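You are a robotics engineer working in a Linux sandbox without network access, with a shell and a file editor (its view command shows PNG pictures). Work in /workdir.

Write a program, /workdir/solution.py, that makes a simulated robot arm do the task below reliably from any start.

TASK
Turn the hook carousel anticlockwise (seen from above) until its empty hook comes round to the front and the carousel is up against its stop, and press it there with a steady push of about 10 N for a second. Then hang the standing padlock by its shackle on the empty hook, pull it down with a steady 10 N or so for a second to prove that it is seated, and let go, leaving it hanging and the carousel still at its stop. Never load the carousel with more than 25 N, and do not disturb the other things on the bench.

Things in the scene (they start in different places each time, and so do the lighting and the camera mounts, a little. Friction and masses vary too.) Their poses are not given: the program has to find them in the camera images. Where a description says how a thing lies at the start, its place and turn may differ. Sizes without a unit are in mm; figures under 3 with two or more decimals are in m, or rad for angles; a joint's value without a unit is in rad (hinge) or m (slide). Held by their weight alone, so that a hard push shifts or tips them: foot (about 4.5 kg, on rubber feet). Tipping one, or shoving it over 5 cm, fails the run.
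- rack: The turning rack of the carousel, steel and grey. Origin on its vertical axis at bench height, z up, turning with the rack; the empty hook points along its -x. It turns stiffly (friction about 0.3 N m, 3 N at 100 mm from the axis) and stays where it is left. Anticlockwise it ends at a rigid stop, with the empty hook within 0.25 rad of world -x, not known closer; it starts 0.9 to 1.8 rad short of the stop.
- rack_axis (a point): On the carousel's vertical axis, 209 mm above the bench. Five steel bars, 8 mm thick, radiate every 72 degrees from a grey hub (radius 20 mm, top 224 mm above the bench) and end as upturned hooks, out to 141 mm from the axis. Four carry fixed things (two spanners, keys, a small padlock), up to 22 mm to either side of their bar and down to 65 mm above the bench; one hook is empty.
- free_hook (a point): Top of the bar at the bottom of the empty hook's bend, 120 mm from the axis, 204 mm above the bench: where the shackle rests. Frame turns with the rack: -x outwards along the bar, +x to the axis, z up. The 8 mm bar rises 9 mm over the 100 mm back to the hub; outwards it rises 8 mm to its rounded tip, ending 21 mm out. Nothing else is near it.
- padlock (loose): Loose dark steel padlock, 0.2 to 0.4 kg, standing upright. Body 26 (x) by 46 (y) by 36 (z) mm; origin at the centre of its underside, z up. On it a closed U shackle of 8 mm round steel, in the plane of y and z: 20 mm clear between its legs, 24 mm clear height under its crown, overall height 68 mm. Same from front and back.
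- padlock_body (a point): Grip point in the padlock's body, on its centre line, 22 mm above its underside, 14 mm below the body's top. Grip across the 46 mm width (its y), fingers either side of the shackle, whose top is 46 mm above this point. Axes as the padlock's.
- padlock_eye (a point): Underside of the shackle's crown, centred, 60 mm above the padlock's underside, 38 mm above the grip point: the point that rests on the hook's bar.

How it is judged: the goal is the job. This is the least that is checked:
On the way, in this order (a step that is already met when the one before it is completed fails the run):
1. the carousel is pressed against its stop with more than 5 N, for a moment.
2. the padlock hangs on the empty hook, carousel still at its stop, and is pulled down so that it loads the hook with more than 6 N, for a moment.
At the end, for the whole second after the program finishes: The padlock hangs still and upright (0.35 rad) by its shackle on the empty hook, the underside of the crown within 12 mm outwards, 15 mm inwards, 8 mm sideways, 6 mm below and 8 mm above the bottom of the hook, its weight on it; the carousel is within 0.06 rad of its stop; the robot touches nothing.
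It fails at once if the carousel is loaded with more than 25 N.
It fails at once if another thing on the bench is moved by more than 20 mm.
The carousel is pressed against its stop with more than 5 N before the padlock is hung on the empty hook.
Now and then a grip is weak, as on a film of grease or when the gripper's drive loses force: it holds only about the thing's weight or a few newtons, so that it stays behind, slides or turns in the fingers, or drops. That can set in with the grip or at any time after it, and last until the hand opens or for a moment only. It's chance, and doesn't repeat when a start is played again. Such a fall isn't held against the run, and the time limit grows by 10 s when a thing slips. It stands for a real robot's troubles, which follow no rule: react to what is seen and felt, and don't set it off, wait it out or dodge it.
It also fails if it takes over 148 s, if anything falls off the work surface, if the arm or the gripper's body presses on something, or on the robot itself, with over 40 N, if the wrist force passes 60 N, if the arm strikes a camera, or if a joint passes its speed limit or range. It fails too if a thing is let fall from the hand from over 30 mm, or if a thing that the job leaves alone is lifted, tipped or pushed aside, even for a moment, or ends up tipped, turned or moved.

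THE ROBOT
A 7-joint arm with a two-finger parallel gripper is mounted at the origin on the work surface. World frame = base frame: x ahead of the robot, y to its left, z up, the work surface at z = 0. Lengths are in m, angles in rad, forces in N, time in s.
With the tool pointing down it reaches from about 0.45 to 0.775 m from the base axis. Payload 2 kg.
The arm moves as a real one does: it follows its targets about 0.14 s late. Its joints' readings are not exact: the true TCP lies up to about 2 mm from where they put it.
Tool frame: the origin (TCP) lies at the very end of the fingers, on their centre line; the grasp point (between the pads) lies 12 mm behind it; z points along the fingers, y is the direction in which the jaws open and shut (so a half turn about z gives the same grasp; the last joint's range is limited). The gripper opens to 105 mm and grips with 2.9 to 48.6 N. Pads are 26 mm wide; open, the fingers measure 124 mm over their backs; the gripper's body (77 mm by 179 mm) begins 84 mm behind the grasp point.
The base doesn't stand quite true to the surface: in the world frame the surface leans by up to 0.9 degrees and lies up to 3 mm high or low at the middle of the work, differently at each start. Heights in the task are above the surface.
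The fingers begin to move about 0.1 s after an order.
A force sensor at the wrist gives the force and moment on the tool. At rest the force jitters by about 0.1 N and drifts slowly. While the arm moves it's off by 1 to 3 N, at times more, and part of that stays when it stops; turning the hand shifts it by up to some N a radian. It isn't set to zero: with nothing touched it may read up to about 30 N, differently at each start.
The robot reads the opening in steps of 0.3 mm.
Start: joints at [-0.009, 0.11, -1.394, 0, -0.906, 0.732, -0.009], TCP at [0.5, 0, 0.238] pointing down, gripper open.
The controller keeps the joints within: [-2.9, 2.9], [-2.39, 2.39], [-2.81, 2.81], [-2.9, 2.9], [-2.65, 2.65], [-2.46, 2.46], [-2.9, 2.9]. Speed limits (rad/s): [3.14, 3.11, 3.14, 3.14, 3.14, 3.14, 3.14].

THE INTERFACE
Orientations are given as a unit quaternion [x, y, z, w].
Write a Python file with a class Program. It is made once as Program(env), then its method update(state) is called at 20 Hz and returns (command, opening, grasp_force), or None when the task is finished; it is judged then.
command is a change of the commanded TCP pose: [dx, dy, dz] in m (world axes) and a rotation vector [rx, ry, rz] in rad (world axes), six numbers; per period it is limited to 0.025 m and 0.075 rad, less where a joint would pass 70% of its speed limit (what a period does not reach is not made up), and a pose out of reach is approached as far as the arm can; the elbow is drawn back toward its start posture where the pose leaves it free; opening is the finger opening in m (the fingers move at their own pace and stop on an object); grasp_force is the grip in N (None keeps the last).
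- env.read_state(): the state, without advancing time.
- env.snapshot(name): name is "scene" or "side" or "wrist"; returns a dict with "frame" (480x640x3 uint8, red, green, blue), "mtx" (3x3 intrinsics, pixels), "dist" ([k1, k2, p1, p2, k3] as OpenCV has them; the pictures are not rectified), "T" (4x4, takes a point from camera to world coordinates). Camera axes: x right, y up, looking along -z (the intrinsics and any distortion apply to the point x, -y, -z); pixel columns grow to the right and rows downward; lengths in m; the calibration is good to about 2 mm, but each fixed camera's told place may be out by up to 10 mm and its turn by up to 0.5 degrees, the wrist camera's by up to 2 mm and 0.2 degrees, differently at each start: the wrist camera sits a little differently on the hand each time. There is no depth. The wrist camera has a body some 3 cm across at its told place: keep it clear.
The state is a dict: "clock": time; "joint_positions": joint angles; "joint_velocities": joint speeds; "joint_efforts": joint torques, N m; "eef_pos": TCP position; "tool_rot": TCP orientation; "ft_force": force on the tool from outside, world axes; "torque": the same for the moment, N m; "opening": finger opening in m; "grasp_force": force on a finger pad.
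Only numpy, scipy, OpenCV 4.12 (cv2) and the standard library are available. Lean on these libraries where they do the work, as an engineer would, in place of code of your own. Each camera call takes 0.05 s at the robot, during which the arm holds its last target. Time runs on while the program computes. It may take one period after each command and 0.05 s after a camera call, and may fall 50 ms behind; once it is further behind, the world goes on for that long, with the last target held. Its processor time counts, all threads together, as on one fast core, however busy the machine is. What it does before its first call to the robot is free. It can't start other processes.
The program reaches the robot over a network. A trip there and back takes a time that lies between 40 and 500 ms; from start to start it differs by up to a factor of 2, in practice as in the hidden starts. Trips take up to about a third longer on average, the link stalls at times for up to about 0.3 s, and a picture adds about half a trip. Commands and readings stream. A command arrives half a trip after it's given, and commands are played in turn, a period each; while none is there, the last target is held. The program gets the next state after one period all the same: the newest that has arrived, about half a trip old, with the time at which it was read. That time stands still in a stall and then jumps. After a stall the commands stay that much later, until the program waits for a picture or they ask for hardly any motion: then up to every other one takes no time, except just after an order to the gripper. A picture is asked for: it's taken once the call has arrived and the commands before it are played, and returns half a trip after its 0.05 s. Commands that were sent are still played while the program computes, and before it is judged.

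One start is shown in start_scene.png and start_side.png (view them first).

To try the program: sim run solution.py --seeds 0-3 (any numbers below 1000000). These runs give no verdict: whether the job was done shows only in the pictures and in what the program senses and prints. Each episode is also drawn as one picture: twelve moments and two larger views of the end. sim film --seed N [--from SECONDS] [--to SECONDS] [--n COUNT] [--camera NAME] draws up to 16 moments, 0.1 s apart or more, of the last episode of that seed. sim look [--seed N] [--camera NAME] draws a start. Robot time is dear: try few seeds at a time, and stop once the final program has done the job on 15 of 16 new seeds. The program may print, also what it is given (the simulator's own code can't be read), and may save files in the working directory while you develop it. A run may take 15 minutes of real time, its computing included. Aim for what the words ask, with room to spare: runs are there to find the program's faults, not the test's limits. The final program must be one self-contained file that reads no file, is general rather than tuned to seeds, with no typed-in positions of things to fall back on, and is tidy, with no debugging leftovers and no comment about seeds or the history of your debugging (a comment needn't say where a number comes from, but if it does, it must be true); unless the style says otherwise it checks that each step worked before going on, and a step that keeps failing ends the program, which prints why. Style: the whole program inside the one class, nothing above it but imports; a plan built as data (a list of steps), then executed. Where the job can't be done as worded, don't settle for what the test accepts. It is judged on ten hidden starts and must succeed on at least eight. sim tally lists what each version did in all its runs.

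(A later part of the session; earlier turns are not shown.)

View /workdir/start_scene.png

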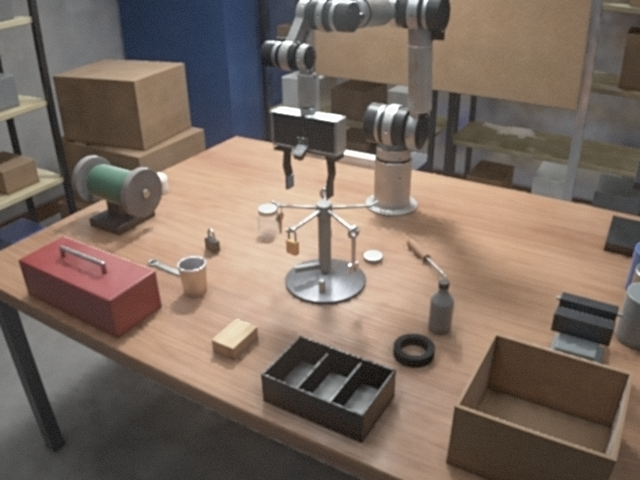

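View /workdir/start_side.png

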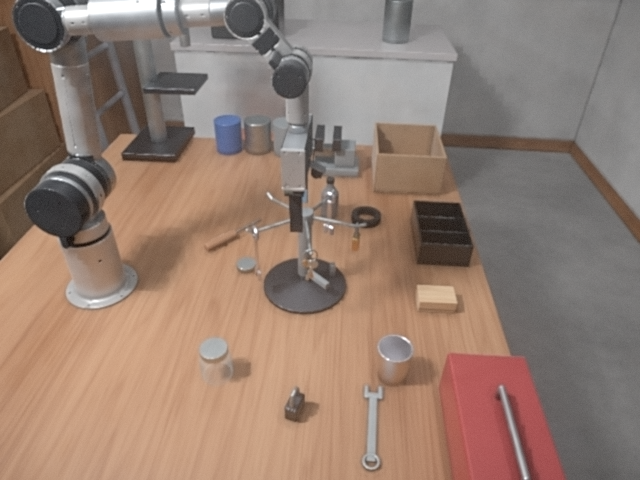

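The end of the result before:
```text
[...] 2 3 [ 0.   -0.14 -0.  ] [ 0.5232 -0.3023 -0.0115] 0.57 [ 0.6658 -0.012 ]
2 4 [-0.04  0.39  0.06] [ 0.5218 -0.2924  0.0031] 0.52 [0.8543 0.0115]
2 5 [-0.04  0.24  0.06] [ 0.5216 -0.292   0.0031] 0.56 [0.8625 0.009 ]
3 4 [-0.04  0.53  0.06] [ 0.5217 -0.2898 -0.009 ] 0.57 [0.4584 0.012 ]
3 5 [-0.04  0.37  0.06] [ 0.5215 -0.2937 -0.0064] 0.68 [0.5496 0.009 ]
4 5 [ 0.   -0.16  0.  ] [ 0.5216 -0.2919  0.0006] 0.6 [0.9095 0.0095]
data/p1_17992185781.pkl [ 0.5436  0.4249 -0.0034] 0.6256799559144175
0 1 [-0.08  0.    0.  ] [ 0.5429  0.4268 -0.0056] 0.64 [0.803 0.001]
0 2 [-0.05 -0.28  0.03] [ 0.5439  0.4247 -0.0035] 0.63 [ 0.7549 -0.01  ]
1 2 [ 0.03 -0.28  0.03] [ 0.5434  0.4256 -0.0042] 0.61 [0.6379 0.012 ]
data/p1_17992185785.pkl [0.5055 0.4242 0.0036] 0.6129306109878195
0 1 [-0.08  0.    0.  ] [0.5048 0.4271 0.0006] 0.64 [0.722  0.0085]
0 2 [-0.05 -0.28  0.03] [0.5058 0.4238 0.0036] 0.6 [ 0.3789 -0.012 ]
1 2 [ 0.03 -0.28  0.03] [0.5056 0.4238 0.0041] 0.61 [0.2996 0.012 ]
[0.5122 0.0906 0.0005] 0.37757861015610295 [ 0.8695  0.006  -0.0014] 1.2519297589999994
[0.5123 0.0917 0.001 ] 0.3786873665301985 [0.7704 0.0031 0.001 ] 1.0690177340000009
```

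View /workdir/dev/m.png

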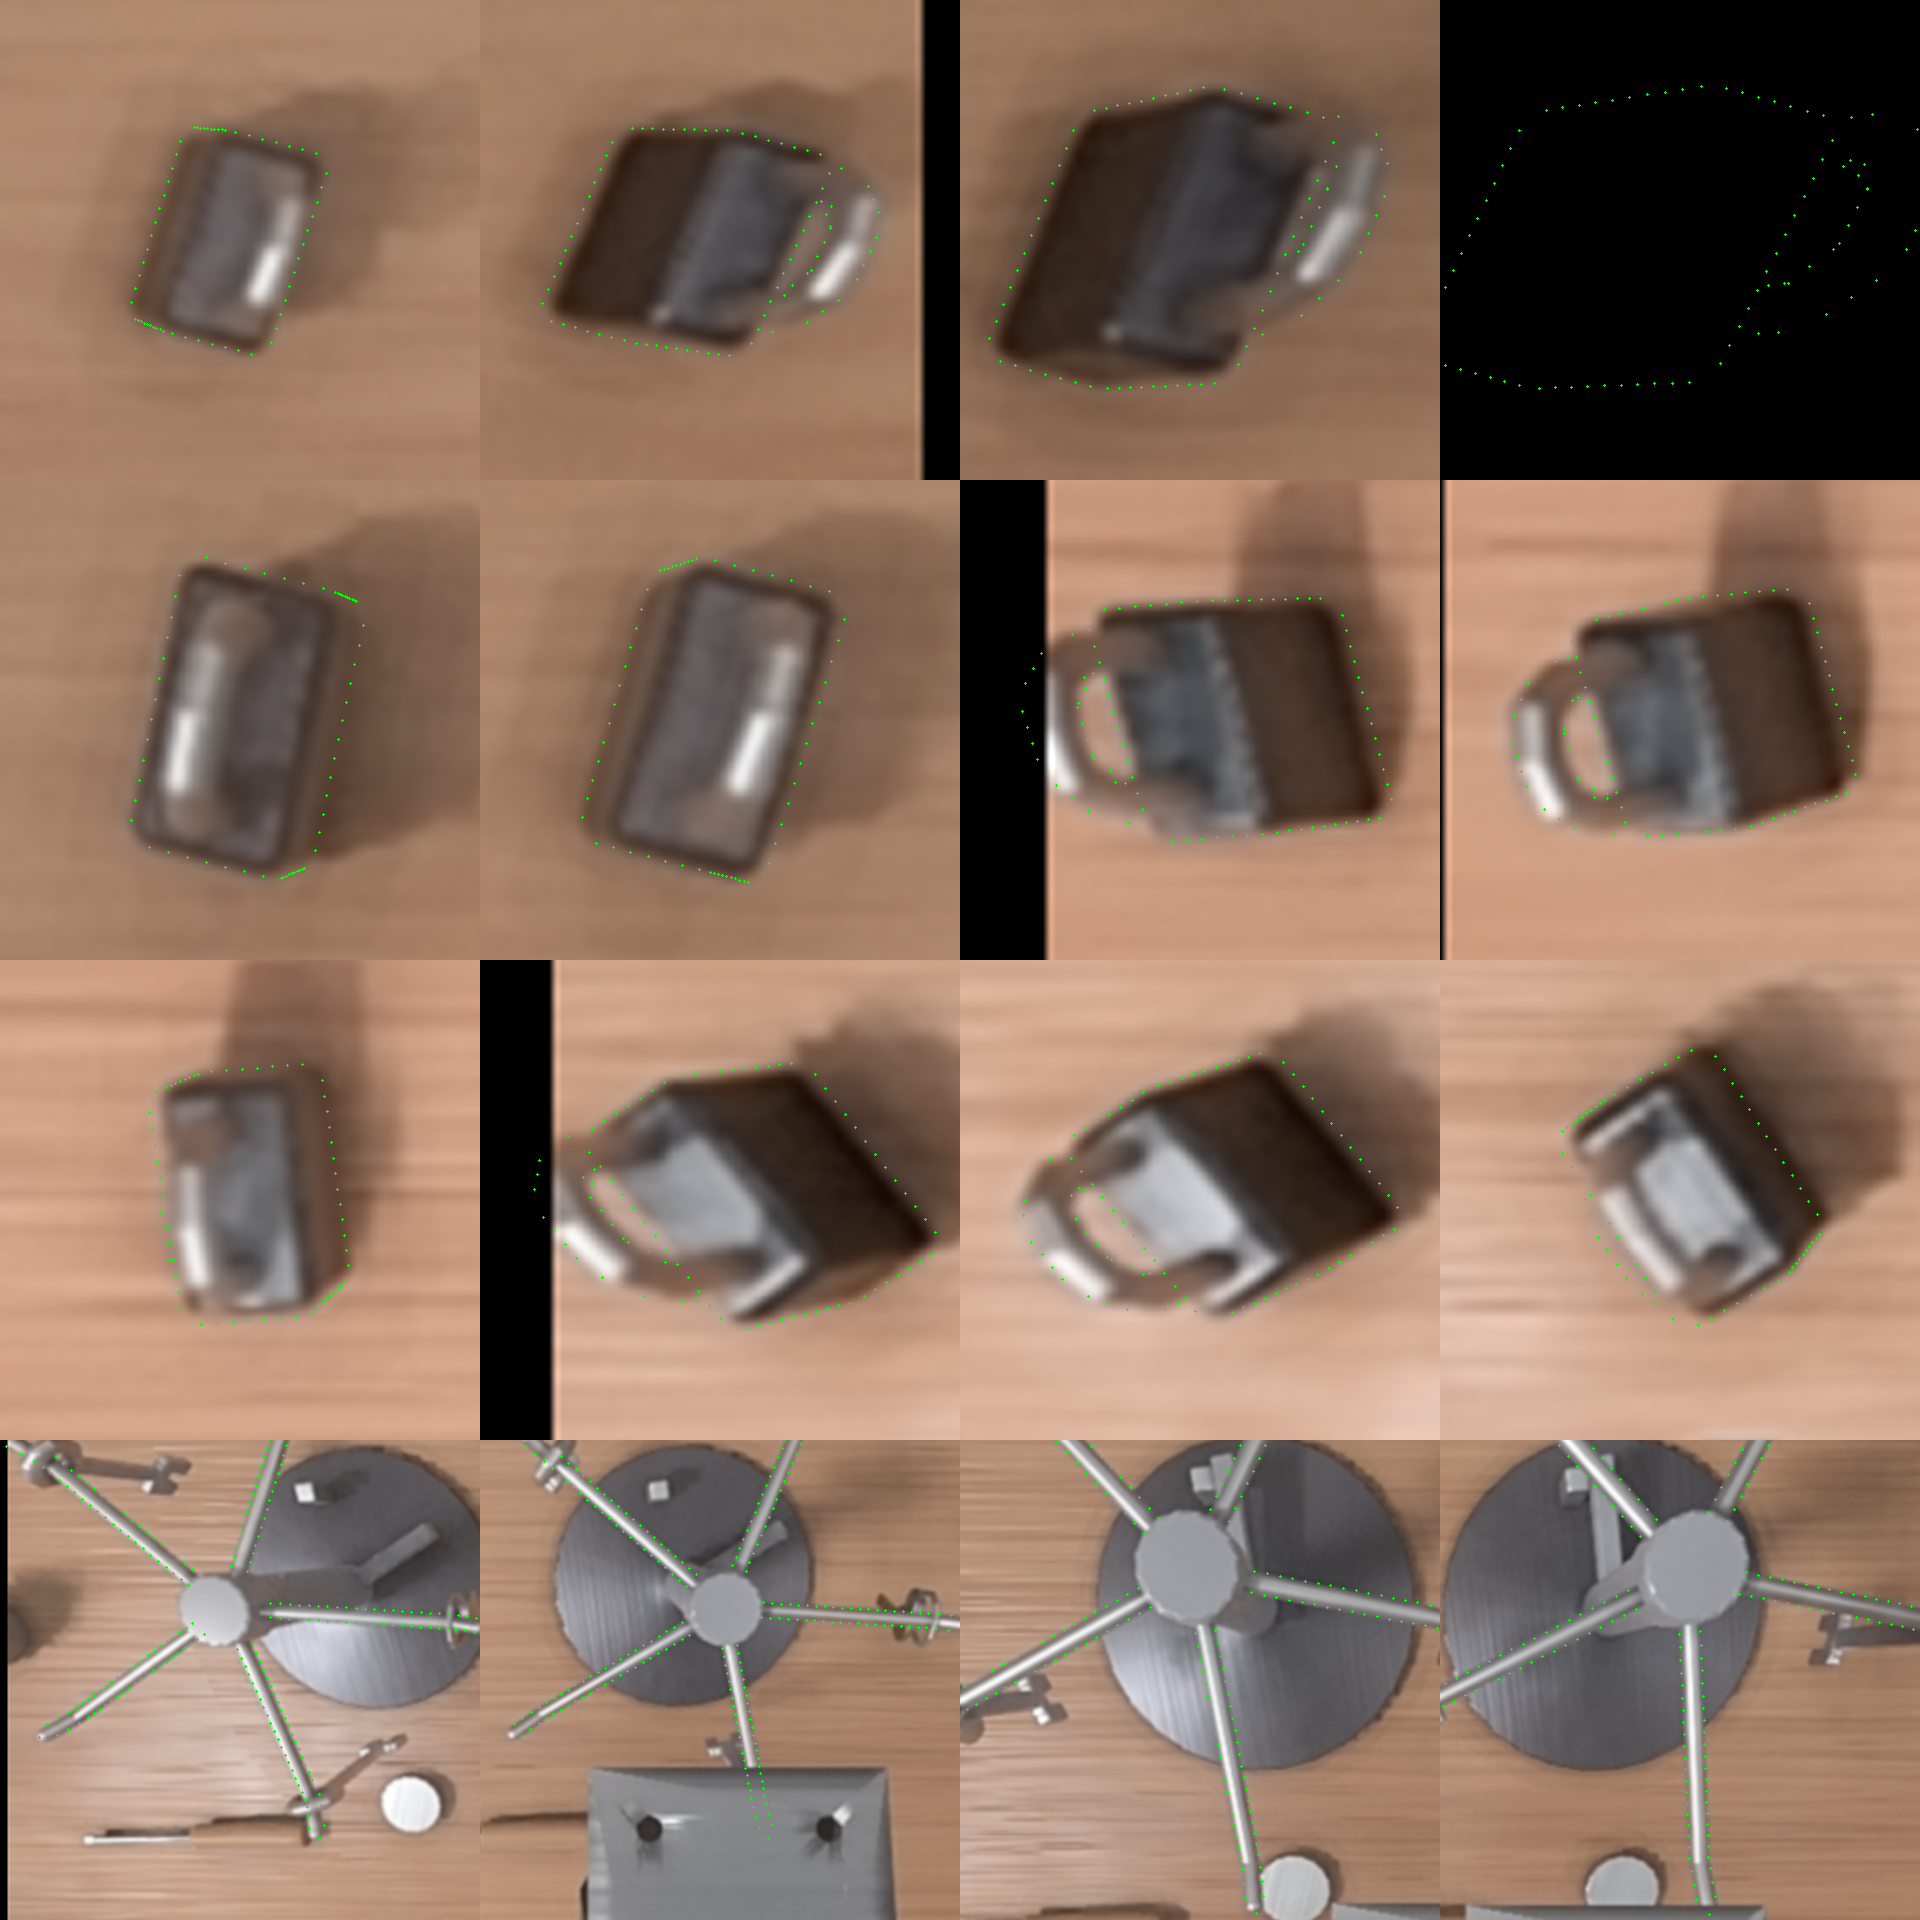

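```bash
cd /workdir; cat > solution.py <<'E'
import cv2
import numpy as np
from scipy.optimize import least_squares
from scipy.spatial.transform import Rotation


class Program:
    """Turn the carousel to its stop, press it there, and hang the padlock on its empty hook.

    Every step is a generator that yields one arm command per period and returns None if it
    worked, or else the reason why not. A hand pose is [x, y, z, yaw, pitch, roll] of the TCP;
    with zero angles the fingers point down and the wrist camera is on their +x side.
    """

    PERIOD = 0.05
    DOWN = np.diag([-1.0, 1.0, -1.0])
    UP = np.array([0.0, 0.0, 1.0])
    CAMERA_AHEAD = 0.077
    SAFE_HEIGHT = 0.26

    # Rack frame: origin on the axis at bench height, x along the empty hook.
    ROD = 0.004
    BAR = ((0.020, 0.209), (0.120, 0.200), (0.137, 0.208))
    SPACING = 2 * np.pi / 5
    STOP_RANGE = (np.pi - 0.25, np.pi + 0.25)
    START_RANGE = (STOP_RANGE[0] - 1.8, STOP_RANGE[1] - 0.9)
    PUSH_RADIUS, PUSH_HEIGHT = 0.105, 0.190
    SEAT = (0.119, 0.204)
    # Radius and height of the padlock's eye, and its lean, which follows the slope of the tip.
    THREADING = ((0.180, 0.222, 0.2), (0.150, 0.222, 0.2), (0.137, 0.219, 0.2),
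                 (0.128, 0.215, 0.2), (0.119, 0.211, 0.0))

    # Padlock frame: origin at the centre of the underside, shackle in the y-z plane.
    BODY = np.array([0.026, 0.046, 0.036])
    BEVEL = 0.002
    SHACKLE = ((-0.014, 0.036), (-0.014, 0.056), (-0.006, 0.064),
               (0.006, 0.064), (0.014, 0.056), (0.014, 0.036))
    EYE_HEIGHT, TCP_HEIGHT = 0.060, 0.010

    FORCE = 10.0
    FIRM_GRIP, LIGHT_GRIP = 40.0, 8.0

    def __init__(self, env):
        cv2.setNumThreads(1)
        self.env = env
        self.states = [env.read_state()]
        self.pose = self.measured_pose()
        self.opening, self.grip = self.state["opening"], self.LIGHT_GRIP
        self.views = []
        self.rack = self.padlock = self.stop = None
        self.plan = [
            # name, action, tries, step to go back to if it fails
            ("survey", self.survey, 3, "survey"),
            ("turn", self.turn_rack, 2, "survey"),
            ("press", self.press_rack, 3, "press"),
            ("measure hook", self.measure_hook, 2, "measure hook"),
            ("find padlock", self.find_padlock, 3, "find padlock"),
            ("pick", self.pick, 4, "find padlock"),
            ("carry", self.carry, 3, "find padlock"),
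            ("thread", self.thread, 3, "find padlock"),
            ("pull", self.pull, 3, "find padlock"),
            ("let go", self.let_go, 2, "let go"),
            ("inspect", self.inspect, 2, "inspect"),
        ]
        self.runner = self.execute()

    def update(self, state):
        self.states = self.states[-39:] + [state]
        command = next(self.runner, None)
        return None if command is None else (command, self.opening, self.grip)

    def execute(self):
        names = [step[0] for step in self.plan]
        failures = dict.fromkeys(names, 0)
        index = 0
        while index < len(self.plan):
            name, action, tries, fallback = self.plan[index]
            trouble = yield from action()
            if trouble is None:
                index += 1
                continue
            failures[name] += 1
            if failures[name] >= tries:
                self.report(f"giving up, '{name}' keeps failing: {trouble}")
                return
            self.report(f"'{name}' failed: {trouble}")
            index = names.index(fallback)
        self.report("done: the padlock hangs on the hook and the carousel is at its stop")

    def report(self, text):
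        print(f"{self.state['clock']:6.1f} s  {text}")

    # ---------------------------------------------------------------- steps

    def survey(self):
        yield from self.rise()
        self.opening = 0.0
        back = 0.48 - 0.04 * np.sin(len(self.views))
        views = []
        for y in (-0.17, 0.17):
            views.append((yield from self.look_from([back, y, 0.43, 0, 0, 0])))
        self.views += views
        rot, pos, score = self.spot_rack(views)
        if score < 0.25:
            return "no carousel in sight"
        angles = (self.yaw_of(rot) + self.SPACING * np.arange(5)) % (2 * np.pi)
        angles = [a for a in angles if self.START_RANGE[0] - 0.05 < a < self.START_RANGE[1] + 0.05]
        if len(angles) > 1:
            spot = pos + 0.08 * self.heading(np.mean(angles))
            views.append((yield from self.look_from([spot[0] - self.CAMERA_AHEAD, spot[1], 0.40, 0, 0, 0])))
        angle = min(angles, key=lambda a: self.hook_load(views, pos, a))
        self.rack = (self.about_z(angle - self.yaw_of(rot)) @ rot, pos)
        self.report(f"carousel at {pos.round(4)}, empty hook at {angle:.3f} rad, score {score:.2f} {[self.hook_load(views, pos, a) for a in angles]}")
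        return None

    def turn_rack(self):
        """Sweep the bar round with one pad. That finger is driven weakly and yields at the stop."""
        gap, angle = 0.032, self.yaw_of(self.rack[0])
        lead = gap / 2 - self.ROD
        self.opening = gap
        yield from self.move([self.at_bar(angle, 0, self.SAFE_HEIGHT)])
        self.grip = 0.42 * self.FORCE
        yield from self.move([self.at_bar(angle, 0, 0.225)], speed=0.08)
        yield from self.settle()
        if (yield from self.move([self.at_bar(angle, 0)], speed=0.05, until=self.bumped(5.0))):
            return "the fingers landed on something"

        def yielded():
            return self.state["opening"] > gap + 0.003

        near = max(angle, self.STOP_RANGE[0] - 0.05)
        arc = np.r_[np.linspace(angle, near, 30), np.linspace(near, self.STOP_RANGE[1] + 0.12, 20)[1:]]
        stopped = yield from self.move([self.at_bar(a, lead) for a in arc], speed=0.04,
                                       spin=np.where(arc <= near, 0.4, 0.14), until=yielded)
        yield from self.settle()
        hand = self.measured_pose()
        pad = hand[:3] + (self.state["opening"] / 2 - self.ROD) * self.heading(hand[3] + np.pi / 2)
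        self.stop = self.bearing(pad - self.rack[1] - self.PUSH_HEIGHT * self.rack[0][:, 2])
        if not (stopped or yielded()) or self.stop < self.STOP_RANGE[0] - 0.08:
            yield from self.set_fingers(self.state["opening"] + 0.01)
            return "the stop was not felt where it should be"
        self.report(f"stop felt at {self.stop:.3f} rad")
        return None

    def press_rack(self):
        """Close one pad on the bar. The fingers are coupled, so it pushes with twice the set grip."""
        gap = 0.030
        wide = max(self.state["opening"] + 0.006, gap + 0.01)
        yield from self.set_fingers(wide)
        self.grip = 0.3 * self.FORCE
        yield from self.move([self.at_bar(self.stop, gap / 2 - self.ROD)], speed=0.04, spin=0.4)
        self.opening = gap + 0.01
        yield from self.settle()
        yield from self.wait(0.3)
        zero, against = self.force(), self.heading(self.stop - np.pi / 2)
        self.opening = gap - 0.014
        yield from self.wait(0.6)
        self.grip = 0.52 * self.FORCE
        push = yield from self.hold_steady(lambda: (self.force() - zero) @ against, 4.0)
        yield from self.set_fingers(gap + 0.012)
        if push is None:
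            return "the push against the stop did not hold steady"
        self.report(f"pressed against the stop with {push:.1f} N")
        return None

    def measure_hook(self):
        yield from self.rise()
        views = yield from self.look_at_hook()
        self.views += views
        rot = self.about_z(self.stop - self.yaw_of(self.rack[0])) @ self.rack[0]
        rot, pos, score = self.fit_rack(views, rot, self.rack[1])
        self.report(f"hook {pos.round(4)} {self.yaw_of(rot):.3f} score {score:.2f} load {self.hook_load(views, pos, self.yaw_of(rot))}")
        if score < 0.25 or abs(self.yaw_of(rot) - self.stop) > 0.06:
            return "the empty hook is not seen at the stop"
        self.rack = (rot, pos)
        return None

    def find_padlock(self):
        yield from self.rise()
        self.opening = 0.0
        found = self.spot_padlock(self.views)
        if found is None:
            return "no padlock in sight"
        rot, pos, score = found
        self.report(f"padlock coarse {pos.round(4)} score {score:.2f}")
        yaw = np.arctan2(pos[1], pos[0]) / 2
        outward = np.sign(pos[1]) * self.heading(yaw + np.pi / 2)
        views = []
        for offset in (-0.24, 0.12):
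            spot = pos + offset * outward - self.CAMERA_AHEAD * self.heading(yaw)
            views.append((yield from self.look_from([spot[0], spot[1], self.SAFE_HEIGHT, yaw, 0, 0])))
        self.views = views
        rot, pos, score = self.fit(views, self.padlock_outline, rot, pos, [.01, .01, .01, .005, .005, .2], (6, 4, 3, 2, 1.5))
        self.report(f"padlock {pos.round(4)} yaw {self.yaw_of(rot):.2f} score {score:.2f} dist {np.linalg.norm(pos - self.rack[1]):.3f}")
        if score < 0.4:
            return "the padlock is not clearly seen"
        self.padlock = (rot, pos)
        return None

    def pick(self):
        rot, pos = self.padlock
        yaw = (self.yaw_of(rot) + np.pi / 2) % np.pi - np.pi / 2
        grasp = np.r_[pos + self.TCP_HEIGHT * self.UP, yaw, 0, 0]
        self.opening, self.grip = self.BODY[1] + 0.018, self.LIGHT_GRIP
        yield from self.move([self.raised(grasp, 0.25), self.raised(grasp, 0.06)])
        yield from self.settle()
        zero = self.force()
        if (yield from self.move([grasp], speed=0.06, until=self.bumped(5.0))):
            return "the fingers landed on something"
        yield from self.settle()
        yield from self.set_fingers(0.0)
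        self.grip = self.FIRM_GRIP
        yield from self.wait(0.2)
        self.reference = self.take_view()
        yield from self.move([self.raised(grasp, 0.04)], speed=0.08)
        yield from self.settle()
        self.weight = float(np.clip((zero - self.force())[2], 2.0, 4.0))
        self.report(f"weight {(zero - self.force())[2]:.2f} opening {self.state['opening']:.4f} grip {self.state['grasp_force']:.1f}")
        if not self.holding():
            yield from self.set_fingers(self.BODY[1] + 0.018)
            return "the padlock stayed behind"
        return None

    def carry(self):
        goal = self.at_hook(*self.THREADING[0])
        start = np.r_[self.pose[:2], goal[2], self.pose[3:]]
        axis = self.rack[1] * [1, 1, 0]
        ends = [(np.linalg.norm((p[:3] - axis)[:2]), self.bearing(p[:3] - axis)) for p in (start, goal)]
        path = [start]
        for share in np.linspace(0, 1, 12)[1:-1]:
            radius, angle = (1 - share) * np.array(ends[0]) + share * np.array(ends[1])
            spot = axis + max(radius, 0.2) * self.heading(angle) + goal[2] * self.UP
            path.append(np.r_[spot, (1 - share) * start[3:] + share * goal[3:]])
        yield from self.move(path + [goal], speed=0.22, until=lambda: not self.holding())
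        yield from self.settle()
        self.take_view()
        if not self.holding():
            return "the padlock slipped out"
        return None

    def thread(self):
        path = [self.at_hook(*point) for point in self.THREADING]
        self.grip = self.LIGHT_GRIP
        zero, bumped = self.force(), self.bumped(3.5)
        stopped = yield from self.move(path[1:], speed=[0.03, 0.014, 0.014, 0.014], spin=0.2,
                                       until=lambda: bumped() or not self.holding())
        yield from self.settle()
        if stopped or not self.holding():
            self.report(f"thread {self.force() - zero}")
            yield from self.move(path[1::-1], speed=0.03)
            return "the shackle did not pass freely over the tip"
        return None

    def pull(self):
        """Lower the padlock into the bend and pull. The light grip slides before it can overload the hook."""
        zero, start = self.force()[2] + self.weight, self.pose[2]

        def pull():
            return self.force(3)[2] - zero

        self.grip = 0.5 * self.FORCE
        seated = yield from self.move([self.raised(self.pose, -0.016)], speed=0.004, until=lambda: pull() > 0)
        self.report(f"seated {seated} travel {start - self.state['eef_pos'][2]:.4f}")
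        for _ in range(4):
            yield from self.move([self.raised(self.pose, -0.001)], speed=0.004)
            yield from self.wait(0.8)
            self.report(f"pull {pull():.1f} grip {self.grip:.1f}")
            if abs(pull() - self.FORCE) < 1.0:
                break
            self.grip = float(np.clip(self.grip * self.FORCE / max(pull(), 1.0), 3.0, self.LIGHT_GRIP))
        force = yield from self.hold_steady(pull, 3.0)
        if force is None:
            return "the pull did not hold"
        self.report(f"pulled down with {force:.1f} N")
        return None

    def let_go(self):
        self.grip = 3.0
        yield from self.wait(0.3)
        yield from self.set_fingers(self.BODY[1] + 0.022)
        yield from self.move([self.raised(self.pose, 0.04), self.raised(self.pose, 0.11)], speed=[0.06, 0.2])
        return None

    def inspect(self):
        views = yield from self.look_at_hook()
        rot, pos, score = self.fit_rack(views, *self.rack)
        self.report(f"rack {pos.round(4)} {self.yaw_of(rot):.3f} score {score:.2f}")
        seat = np.array([self.SEAT[0], 0, self.SEAT[1] - self.EYE_HEIGHT])
        lock = self.fit(views, self.padlock_outline, rot, pos + rot @ seat, [.01, .01, .01, .1, .1, .3], (6, 4, 3, 2, 1.5))
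        self.report(f"hanging {rot.T @ (lock[1] + self.EYE_HEIGHT * lock[0][:, 2] - pos)} {Rotation.from_matrix(rot.T @ lock[0]).as_rotvec()} score {lock[2]:.2f}")
        for _ in range(3):
            self.take_view()
        return None

    # ---------------------------------------------------------------- poses

    @staticmethod
    def heading(angle):
        return np.array([np.cos(angle), np.sin(angle), 0.0])

    @staticmethod
    def bearing(vector):
        return float(np.arctan2(vector[1], vector[0]) % (2 * np.pi))

    def yaw_of(self, rot):
        return self.bearing(rot[:, 0])

    @staticmethod
    def about_z(angle):
        return Rotation.from_rotvec([0, 0, angle]).as_matrix()

    @staticmethod
    def turn_of(pose):
        return Rotation.from_euler("ZYX", pose[3:])

    @staticmethod
    def raised(pose, height):
        return np.asarray(pose) + [0, 0, height, 0, 0, 0]

    def at_bar(self, angle, lead, height=PUSH_HEIGHT):
        """Hand astride a bar that points along angle, shifted anticlockwise by lead."""
        rot, pos = self.rack
        spot = pos + height * rot[:, 2] + self.PUSH_RADIUS * self.heading(angle) + lead * self.heading(angle + np.pi / 2)
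        return np.r_[spot, angle - np.pi, 0, 0]

    def at_hook(self, radius, height, lean=0.0):
        """Hand pose that puts the held padlock's eye at this point over the empty hook's bar."""
        rot, pos = self.rack
        pose = np.r_[pos + rot @ [radius, 0, height], self.yaw_of(rot) - np.pi, lean, 0]
        pose[:3] -= self.turn_of(pose).apply((self.EYE_HEIGHT - self.TCP_HEIGHT) * self.UP)
        return pose

    # ---------------------------------------------------------------- sensing

    @property
    def state(self):
        return self.states[-1]

    def measured_pose(self):
        turn = Rotation.from_quat(self.state["tool_rot"]) * Rotation.from_matrix(self.DOWN)
        return np.r_[self.state["eef_pos"], turn.as_euler("ZYX")]

    def force(self, count=6):
        return np.median([state["ft_force"] for state in self.states[-count:]], axis=0)

    def bumped(self, limit):
        zero = self.force()
        return lambda: np.linalg.norm(self.force(3) - zero) > limit

    def holding(self):
        return abs(self.state["opening"] - self.BODY[1]) < 0.003

    def hold_steady(self, reading, patience):
        """Keep still until reading has been near the wanted force for well over a second; its mean."""
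        run = []
        for _ in range(int(patience / self.PERIOD)):
            yield np.zeros(6)
            value = reading()
            run = run + [(self.state["clock"], value)] if abs(value - self.FORCE) < 2.0 else []
            if run and run[-1][0] - run[0][0] > 1.2:
                return float(np.mean([value for _, value in run]))
        return None

    # ---------------------------------------------------------------- motion

    def wait(self, seconds):
        for _ in range(round(seconds / self.PERIOD)):
            yield np.zeros(6)

    def move(self, waypoints, speed=0.3, spin=1.0, until=None):
        """Go smoothly through the waypoints; True if until() cut the move short."""
        points = np.vstack([self.pose, waypoints])
        legs = np.diff(points, axis=0)
        spans = np.maximum(np.linalg.norm(legs[:, :3], axis=1) / speed, np.linalg.norm(legs[:, 3:], axis=1) / spin)
        times = np.r_[0, np.cumsum(spans + 1e-6)]
        window = np.hanning(9 if np.max(speed) > 0.05 else 5)[1:-1]
        ticks = self.PERIOD * np.arange(2 - len(window), times[-1] / self.PERIOD + len(window))
        path = [np.convolve(np.interp(ticks, times, column), window / window.sum(), "valid") for column in points.T]
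        for pose in np.transpose(path):
            if until is not None and until():
                return True
            turn = self.turn_of(pose) * self.turn_of(self.pose).inv()
            command, self.pose = np.r_[pose[:3] - self.pose[:3], turn.as_rotvec()], pose
            yield command
        return False

    def settle(self):
        """Wait until the readings, which lag behind the commands, show the arm at rest on its target."""
        for tick in range(40):
            yield np.zeros(6)
            recent = self.states[-4:]
            drift = np.linalg.norm(recent[-1]["eef_pos"] - recent[0]["eef_pos"])
            error = np.linalg.norm(self.state["eef_pos"] - self.pose[:3])
            fresh = recent[-1]["clock"] - recent[0]["clock"] > 0.1
            if tick >= 6 and fresh and drift < 0.0004 and (error < 0.0015 or tick > 24):
                return

    def set_fingers(self, opening):
        """Order an opening and wait until the fingers have reached it or have closed on something."""
        closing = opening < self.state["opening"]
        self.opening = opening
        for _ in range(50):
            yield np.zeros(6)
            gripping = closing and all(state["grasp_force"] > 0.7 * self.grip for state in self.states[-3:])
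            if gripping or abs(self.state["opening"] - opening) < 0.0015:
                return

    def rise(self):
        if self.pose[2] < self.SAFE_HEIGHT:
            yield from self.move([self.raised(self.pose, self.SAFE_HEIGHT - self.pose[2])], speed=0.2)

    def look_from(self, pose):
        yield from self.move([pose])
        yield from self.wait(0.3)
        return self.take_view()

    def look_at_hook(self):
        self.opening = 0.0
        spot = self.rack[1] + 0.07 * self.heading(self.stop)
        views = []
        for side in (-0.12, 0.12):
            views.append((yield from self.look_from([spot[0] - self.CAMERA_AHEAD, spot[1] + side, 0.31, 0, 0, 0])))
        return views

    # ---------------------------------------------------------------- vision

    def take_view(self):
        return self.make_view(self.env.snapshot("wrist"))

    @staticmethod
    def make_view(shot):
        """A rectified wrist picture; "wood" is about 1 on the bench and much lower on steel."""
        mtx, pose = np.asarray(shot["mtx"]), np.asarray(shot["T"])
        rgb = cv2.undistort(shot["frame"], mtx, np.asarray(shot["dist"])).astype(np.float32)
        rgb = cv2.GaussianBlur(rgb, (0, 0), 0.7)
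        wood = rgb[..., 0] - 0.7 * rgb[..., 2]
        wood /= np.median(wood[:250:4, ::4])
        clear = np.zeros(wood.shape, np.float32)  # the part of the picture that the shut hand leaves free
        clear[3:375, 3:-3] = 1
        clear[250:, 290:485] = 0
        return {"P": mtx @ np.diag([1.0, -1.0, -1.0]) @ np.linalg.inv(pose)[:3], "eye": pose[:3, 3],
                "focal": mtx[0, 0], "grey": cv2.cvtColor(rgb, cv2.COLOR_RGB2GRAY), "wood": wood, "clear": clear,
                "slope": np.dstack([cv2.Sobel(wood, -1, 1, 0, scale=1 / 8), cv2.Sobel(wood, -1, 0, 1, scale=1 / 8)])}

    @staticmethod
    def project(view, points):
        h = points @ view["P"][:, :3].T + view["P"][:, 3]
        return h[..., :2] / h[..., 2:]

    @staticmethod
    def sample(image, pixels):
        return cv2.remap(image, pixels.astype(np.float32), None, cv2.INTER_LINEAR)

    @staticmethod
    def rod_outline(path, eye, radius, step):
        """Points, and tangents that keep the rod on one hand, on both flanks of a bent round rod."""
        points, tangents = [], []
        for a, b in zip(path[:-1], path[1:]):
            n = max(2, int(np.linalg.norm(b - a) / step))
            axis = a + np.outer((np.arange(n) + 0.5) / n, b - a)
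            side = np.cross(b - a, a - eye)
            side *= radius / np.linalg.norm(side)
            points += [axis + side, axis - side]
            tangents += [np.tile(b - a, (n, 1)), np.tile(a - b, (n, 1))]
        return np.vstack(points), np.vstack(tangents)

    def rack_outline(self, eye):
        parts = []
        for k in range(5):
            out = self.heading(k * self.SPACING)
            path = np.array([r * out + z * self.UP for r, z in self.BAR])
            parts.append(self.rod_outline(path, eye, self.ROD, 0.005))
            end = np.cross(np.cross(out, self.UP), path[-1] - eye)
            end *= np.sign(end @ out) * self.ROD / np.linalg.norm(end)
            parts.append((np.tile(path[-1] + end, (3, 1)), np.tile(np.cross(path[-1] - eye, end), (3, 1))))
        return tuple(np.vstack(part) for part in zip(*parts))

    def padlock_outline(self, eye):
        half = self.BODY / 2
        core, centre = half - self.BEVEL, half[2] * self.UP
        seen = eye - centre
        parts = []
        for i in range(3):
            j, k = (i + 1) % 3, (i + 2) % 3
            for sj, sk in ((1, 1), (1, -1), (-1, 1), (-1, -1)):
                if (sj * seen[j] > core[j]) != (sk * seen[k] > core[k]):
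                    edge = np.zeros((2, 3))
                    edge[:, i], edge[:, j], edge[:, k] = (-core[i], core[i]), sj * core[j], sk * core[k]
                    points, tangents = self.rod_outline(edge + centre, eye, self.BEVEL, 0.003)
                    outer = (points - centre - edge[0]) @ edge.mean(axis=0) > 0
                    parts.append((points[outer], tangents[outer]))
        points, tangents = self.rod_outline(np.array([[0, y, z] for y, z in self.SHACKLE]), eye, self.ROD, 0.003)
        slabs = (np.array([-half, half]) - seen)[:, None] / (points - eye + 1e-12)
        off_body = slabs.min(axis=0).max(axis=1) > slabs.max(axis=0).min(axis=1)
        parts.append((points[off_body], tangents[off_body]))
        return tuple(np.vstack(part) for part in zip(*parts))

    def contour(self, view, outline, rot, pos):
        """Model points of an outline, their pixels, and the outward normals there."""
        points, tangents = outline(rot.T @ (view["eye"] - pos))
        world = points @ rot.T + pos
        pixels = self.project(view, world)
        along = self.project(view, world + 0.01 * tangents @ rot.T) - pixels
        return points, pixels, along[:, ::-1] * [1, -1] / np.linalg.norm(along, axis=1, keepdims=True)

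    def edge_strength(self, view, pixels, normals):
        slope = self.sample(view["slope"], pixels)
        across = slope[..., 0] * normals[..., 0] + slope[..., 1] * normals[..., 1]
        along = slope[..., 0] * normals[..., 1] - slope[..., 1] * normals[..., 0]
        return np.maximum(across - np.abs(along), 0) / 0.1

    def match(self, views, outline, rot, pos, shifts=((0.0, 0.0, 0.0),)):
        """For each shift of the pose, how well the outline lies on steel-to-wood edges (0 to 1)."""
        total, count, size = 0.0, 0.0, 0
        for view in views:
            _, pixels, normals = self.contour(view, outline, rot, pos)
            pixels = pixels + (self.project(view, pos + shifts) - self.project(view, pos))[:, None]
            clear = self.sample(view["clear"], pixels)
            total += (clear * np.tanh(self.edge_strength(view, pixels, normals))).sum(axis=1)
            count += clear.sum(axis=1)
            size += pixels.shape[1]
        return total / np.maximum(count, size / len(views))

    def fit(self, views, outline, rot, pos, leeway, reaches):
        """Pull a pose onto the picture edges, searching ever fewer pixels away; (rot, pos, score).

        leeway is how far the pose may be out along and about x, y and z. A seventh unknown takes
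        up the fraction of a pixel by which blur makes dark things look slimmer.
        """
        leeway, change = np.asarray(leeway), np.zeros(7)

        def posed(c):
            return Rotation.from_rotvec(c[3:6] * leeway[3:]).as_matrix() @ rot, pos + c[:3] * leeway[:3]

        for reach in reaches:
            offsets = np.arange(-reach, reach + 0.01, 0.25)
            pairs = []
            for view in views:
                points, pixels, normals = self.contour(view, outline, *posed(change))
                lines = pixels[:, None] + offsets[:, None] * normals[:, None]
                strength = self.edge_strength(view, lines, normals[:, None]) * np.exp(-0.4 * (offsets / reach) ** 2)
                weights = np.tanh(strength.max(axis=1)) * (self.sample(view["clear"], lines).min(axis=1) > 0.99)
                pairs.append((view, points, lines[np.arange(len(lines)), strength.argmax(axis=1)], normals, weights))

            def misfit(c):
                r, p = posed(c)
                return np.concatenate([w * (((self.project(v, m @ r.T + p) - e) * n).sum(axis=1) + 0.3 * c[6])
                                       for v, m, e, n, w in pairs] + [c])

            change = least_squares(misfit, change, loss="soft_l1", f_scale=0.5, max_nfev=6).x
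        rot, pos = posed(change)
        return rot, pos, float(self.match(views, outline, rot, pos)[0])

    def fit_rack(self, views, rot, pos):
        grid = np.arange(-0.008, 0.0081, 0.002)
        shifts = np.array([[x, y, 0] for x in grid for y in grid])
        turns = [self.about_z(a) @ rot for a in np.arange(-0.075, 0.076, 0.025)]
        scores = np.array([self.match(views, self.rack_outline, turn, pos, shifts) for turn in turns])
        i, j = np.unravel_index(scores.argmax(), scores.shape)
        return self.fit(views, self.rack_outline, turns[i], pos + shifts[j], [.01, .01, .005, .005, .005, .1], (4, 3, 2, 1.5))

    def spot_rack(self, views):
        """Search the plane of the bars for a five-armed star of steel."""
        cell, corner, size = 0.0025, np.array([0.25, -0.45]), (280, 360)
        plane = np.array([[cell, 0, corner[0]], [0, cell, corner[1]], [0, 0, 0.205], [0, 0, 1]])
        steel = 0
        for view in views:
            wood, clear = (cv2.warpPerspective(view[key], view["P"] @ plane, size, flags=cv2.INTER_LINEAR | cv2.WARP_INVERSE_MAP)
                           for key in ("wood", "clear"))
            steel = steel + clear * np.tanh((cv2.GaussianBlur(wood, (0, 0), 3) - wood) / 0.15)
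        arm = int(self.BAR[-1][0] / cell)
        guesses = []
        for angle in np.arange(24) * self.SPACING / 24:
            star = np.zeros((2 * arm + 1, 2 * arm + 1), np.float32)
            for k in range(5):
                tip = np.rint(arm + arm * self.heading(angle + k * self.SPACING)[:2]).astype(int)
                cv2.line(star, (arm, arm), tip.tolist(), 1.0, 2)
            _, value, _, at = cv2.minMaxLoc(cv2.filter2D(steel, -1, star / star.sum(), borderType=cv2.BORDER_CONSTANT))
            guesses.append((value, angle, np.append(corner + cell * np.array(at), 0.0)))
        _, angle, pos = max(guesses, key=lambda guess: guess[0])
        return self.fit_rack(views, self.about_z(angle), pos)

    def hook_load(self, views, pos, angle):
        """Strength of the edges on both sides of a hook's bend: high where something hangs on it."""
        out, side = self.heading(angle), self.heading(angle + np.pi / 2)
        spots = np.array([[pos + r * out + s * side + 0.205 * self.UP for r in np.arange(0.108, 0.132, 0.001)]
                          for s in (-0.010, -0.008, 0.008, 0.010)])
        values = []
        for view in views:
            pixels = self.project(view, spots)
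            if self.sample(view["clear"], pixels).min() > 0.99:
                values.append(np.linalg.norm(self.sample(view["slope"], pixels), axis=-1).max(axis=1).min())
        return float(min(values, default=np.inf))

    def dark_spots(self, view):
        """Where on the bench the dark blobs of about the padlock's size are."""
        grey = view["grey"]
        bench = cv2.resize(cv2.medianBlur(grey[::4, ::4].astype(np.uint8), 31), grey.shape[::-1])
        dark = ((grey < 0.62 * bench) & (view["clear"] > 0)).astype(np.uint8)
        dark = cv2.morphologyEx(dark, cv2.MORPH_CLOSE, np.ones((5, 5), np.uint8))
        dark = cv2.morphologyEx(dark, cv2.MORPH_OPEN, np.ones((3, 3), np.uint8))
        _, _, stats, centres = cv2.connectedComponentsWithStats(dark)
        spots = []
        for stat, centre in zip(stats[1:], centres[1:]):
            ray = np.linalg.solve(view["P"][:, :3], [*centre, 1.0])
            depth = (0.02 - view["eye"][2]) / ray[2]
            spot, scale = (view["eye"] + depth * ray) * [1, 1, 0], depth / view["focal"]
            if 2e-4 < stat[4] * scale ** 2 < 50e-4 and max(stat[2:4]) * scale < 0.11 and np.linalg.norm(spot) < 0.8:
                spots.append(spot)
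        return spots

    def spot_padlock(self, views):
        grid = np.arange(-0.015, 0.0151, 0.003)
        shifts = np.array([[x, y, 0] for x in grid for y in grid])
        spots = []
        for view in views:
            spots += [s for s in self.dark_spots(view) if all(np.linalg.norm(s - other) > 0.008 for other in spots)]
        guesses = []
        for spot in spots:
            turns = [self.about_z(yaw) for yaw in np.arange(10) * np.pi / 10]
            scores = np.array([self.match(views, self.padlock_outline, turn, spot, shifts) for turn in turns])
            i, j = np.unravel_index(scores.argmax(), scores.shape)
            guesses.append((scores.max(), turns[i], spot + shifts[j]))
        guesses.sort(key=lambda guess: -guess[0])
        fits = [self.fit(views, self.padlock_outline, rot, pos, [.01, .01, .005, .005, .005, .2], (3, 2, 1.5))
                for _, rot, pos in guesses[:3]]
        self.report(f"{len(spots)} spots {[(f[1].round(3), round(f[2], 2)) for f in fits]}")
        return max(fits, key=lambda fit: fit[2], default=None)
E
cat > dev/wrap.txt <<'E'

import pickle as _pk, traceback as _tb
_Base=Program
class _Env:
    def __init__(s,env,o): s.e=env; s.o=o
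    def read_state(s): return s.e.read_state()
    def snapshot(s,n):
        d=s.e.snapshot(n); s.o._shots.append((s.o._tag,d,s.o.state)); return d
class Program(_Base):
    def __init__(s,env):
        s._shots=[]; s._log=[]; s._tag=''; s._notes=[]
        super().__init__(_Env(env,s))
        s._fn='/workdir/dev/data/r_%d.pkl'%int(abs(s.state['ft_force'][0])*1e5); print(s._fn)
        def w(name,f):
            def g():
                s._tag=name; s._notes.append((name,s.state['clock'],s.rack,s.padlock)); r=yield from f(); return r
            return g
        s.plan[:]=[(p[0],w(p[0],p[1]))+tuple(p[2:]) for p in s.plan]
    def _dump(s): _pk.dump((s._shots,s._log,s._notes),open(s._fn,'wb'))
    def _hack(s,r): return r
    def update(s,st):
        try: r=super().update(st)
        except Exception: _tb.print_exc(); r=None
        if r is None or st['clock']>156: s._dump(); return None
        s._log.append((st,s.pose.copy(),s._tag,s.opening,s.grip))
        if st['clock']>140 and len(s._log)%100==0: s._dump()
        return s._hack(r)
E
cat > dev/run.sh <<'E'
#!/bin/bash
cd /workdir; cat solution.py dev/wrap.txt $2 > dev/logged.py; sim run dev/logged.py --seeds $1
E
chmod +x dev/run.sh; dev/run.sh 7-9
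```

```text
seed 7: ran (69.33 s, 2.48 s of it while the program computed)
  peaks (forces smoothed over 0.04 s; joint_speed as a share of its limit): {'wrist_N': 10.67, 'joint_speed': 0.38}
  printed:
    /workdir/dev/data/r_136187.pkl
       4.4 s  carousel at [ 0.5931  0.1301 -0.0017], empty hook at 1.455 rad, score 0.29 [0.026081768795847893]
      17.3 s  stop felt at 2.992 rad
      23.3 s  pressed against the stop with 9.5 N
      27.2 s  hook [ 0.6009  0.1292 -0.0028] 3.032 score 0.33 load 0.01656355708837509
      27.2 s  30 spots [(array([0.416, 0.308, 0.004]), 0.6), (array([ 0.755, -0.023,  0.005]), 0.32), (array([ 0.521, -0.459,  0.   ]), 0.31)]
      27.2 s  padlock coarse [0.4156 0.3076 0.0036] score 0.60
      33.2 s  padlock [0.4175 0.308  0.0073] yaw 2.75 score 0.47 dist 0.256
      41.8 s  weight 3.02 opening 0.0463 grip 39.6
      48.7 s  thread [-3.54082262  0.77023471  1.09826006]
      50.5 s  'thread' failed: the shackle did not pass freely over the tip
      51.3 s  6 spots [(array([0.416, 0.309, 0.002]), 0.44), (array([ 0.538,  0.197, -0.003]), 0.18), (array([ 0.348,  0.127, -0.002]), 0.17)]
      51.3 s  padlock coarse [0.4159 0.3088 0.0023] score 0.44
      55.0 s  padlock [ 0.4179  0.3085 -0.001 ] yaw 3.00 score 0.03 dist 0.256
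      55.0 s  'find padlock' failed: the padlock is not clearly seen
      56.1 s  6 spots [(array([0.511, 0.106, 0.002]), 0.25), (array([ 0.54 ,  0.199, -0.003]), 0.19), (array([0.348, 0.127, 0.   ]), 0.14)]
      56.1 s  padlock coarse [0.511  0.1056 0.0023] score 0.25
      61.3 s  padlock [ 0.5148  0.0954 -0.0125] yaw 0.43 score 0.21 dist 0.093
      61.3 s  'find padlock' failed: the padlock is not clearly seen
      62.3 s  14 spots [(array([0.356, 0.108, 0.001]), 0.22), (array([0.507, 0.125, 0.002]), 0.23), (array([ 0.521,  0.082, -0.   ]), 0.24)]
      62.3 s  padlock coarse [ 5.207e-01  8.180e-02 -2.000e-04] score 0.24
      67.0 s  padlock [ 0.5194  0.0835 -0.0014] yaw 0.62 score 0.21 dist 0.093
      67.0 s  giving up, 'find padlock' keeps failing: the padlock is not clearly seen
seed 8: ran (71.93 s, 4.96 s of it while the program computed)
  peaks (forces smoothed over 0.04 s; joint_speed as a share of its limit): {'wrist_N': 10.68, 'joint_speed': 0.47}
  printed:
    /workdir/dev/data/r_9841.pkl
       4.2 s  'survey' failed: no carousel in sight
       9.0 s  'survey' failed: no carousel in sight
      13.8 s  carousel at [ 0.6886 -0.0355  0.0011], empty hook at 2.272 rad, score 0.28 [0.0067883930169045925]
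      25.0 s  stop felt at 3.273 rad
      30.2 s  pressed against the stop with 10.5 N
      33.8 s  hook [ 0.6899 -0.0335  0.0016] 3.288 score 0.27 load 0.016418196260929108
      33.8 s  45 spots [(array([ 0.39 , -0.246,  0.004]), 0.63), (array([ 0.39 , -0.245,  0.004]), 0.62), (array([ 0.401,  0.064, -0.001]), 0.31)]
      33.8 s  padlock coarse [ 0.3897 -0.2457  0.0039] score 0.63
      41.7 s  padlock [ 0.3901 -0.245   0.0033] yaw 1.06 score 0.55 dist 0.367
      50.1 s  weight 2.47 opening 0.0458 grip 39.9
      59.7 s  seated True travel 0.0020
      60.9 s  pull 7.4 grip 5.0
      62.1 s  pull 9.6 grip 6.8
      63.4 s  pulled down with 8.8 N
      68.7 s  rack [ 0.6897 -0.0331  0.0021] 3.290 score 0.21
      68.7 s  hanging [0.11114589 0.00178171 0.20378861] [-0.03100666  0.01109658 -0.00598673] score 0.64
      68.7 s  done: the padlock hangs on the hook and the carousel is at its stop
seed 9: ran (60.8 s, 1.72 s of it while the program computed)
  peaks (forces smoothed over 0.04 s; joint_speed as a share of its limit): {'wrist_N': 14.21, 'joint_speed': 0.38}
  printed:
    /workdir/dev/data/r_253618.pkl
       4.3 s  carousel at [0.5115 0.0906 0.0008], empty hook at 2.126 rad, score 0.38 [inf]
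      16.3 s  stop felt at 3.275 rad
      21.8 s  pressed against the stop with 10.4 N
      25.5 s  hook [ 5.156e-01  8.820e-02 -4.000e-04] 3.276 score 0.35 load 0.014709517359733582
      25.5 s  22 spots [(array([ 0.522, -0.293,  0.003]), 0.61), (array([ 0.522, -0.293,  0.003]), 0.61), (array([0.467, 0.417, 0.021]), 0.27)]
      25.5 s  padlock coarse [ 0.522  -0.2926  0.0035] score 0.61
      30.9 s  padlock [ 0.5217 -0.2919  0.0043] yaw 1.29 score 0.51 dist 0.380
      39.6 s  weight 3.49 opening 0.0461 grip 39.8
      49.7 s  seated True travel 0.0005
      50.9 s  pull 10.9 grip 5.0
      52.2 s  pulled down with 10.7 N
      57.4 s  rack [ 5.154e-01  8.880e-02 -4.000e-04] 3.279 score 0.30
      57.4 s  hanging [0.11852217 0.00062507 0.20684955] [-0.05681195  0.01793762  0.00828489] score 0.60
      57.4 s  done: the padlock hangs on the hook and the carousel is at its stop
seed 7 drawn, picture: /workdir/pics/film_14_7.png
seed 8 drawn, picture: /workdir/pics/film_14_8.png
seed 9 drawn, picture: /workdir/pics/film_14_9.png
3 run
```

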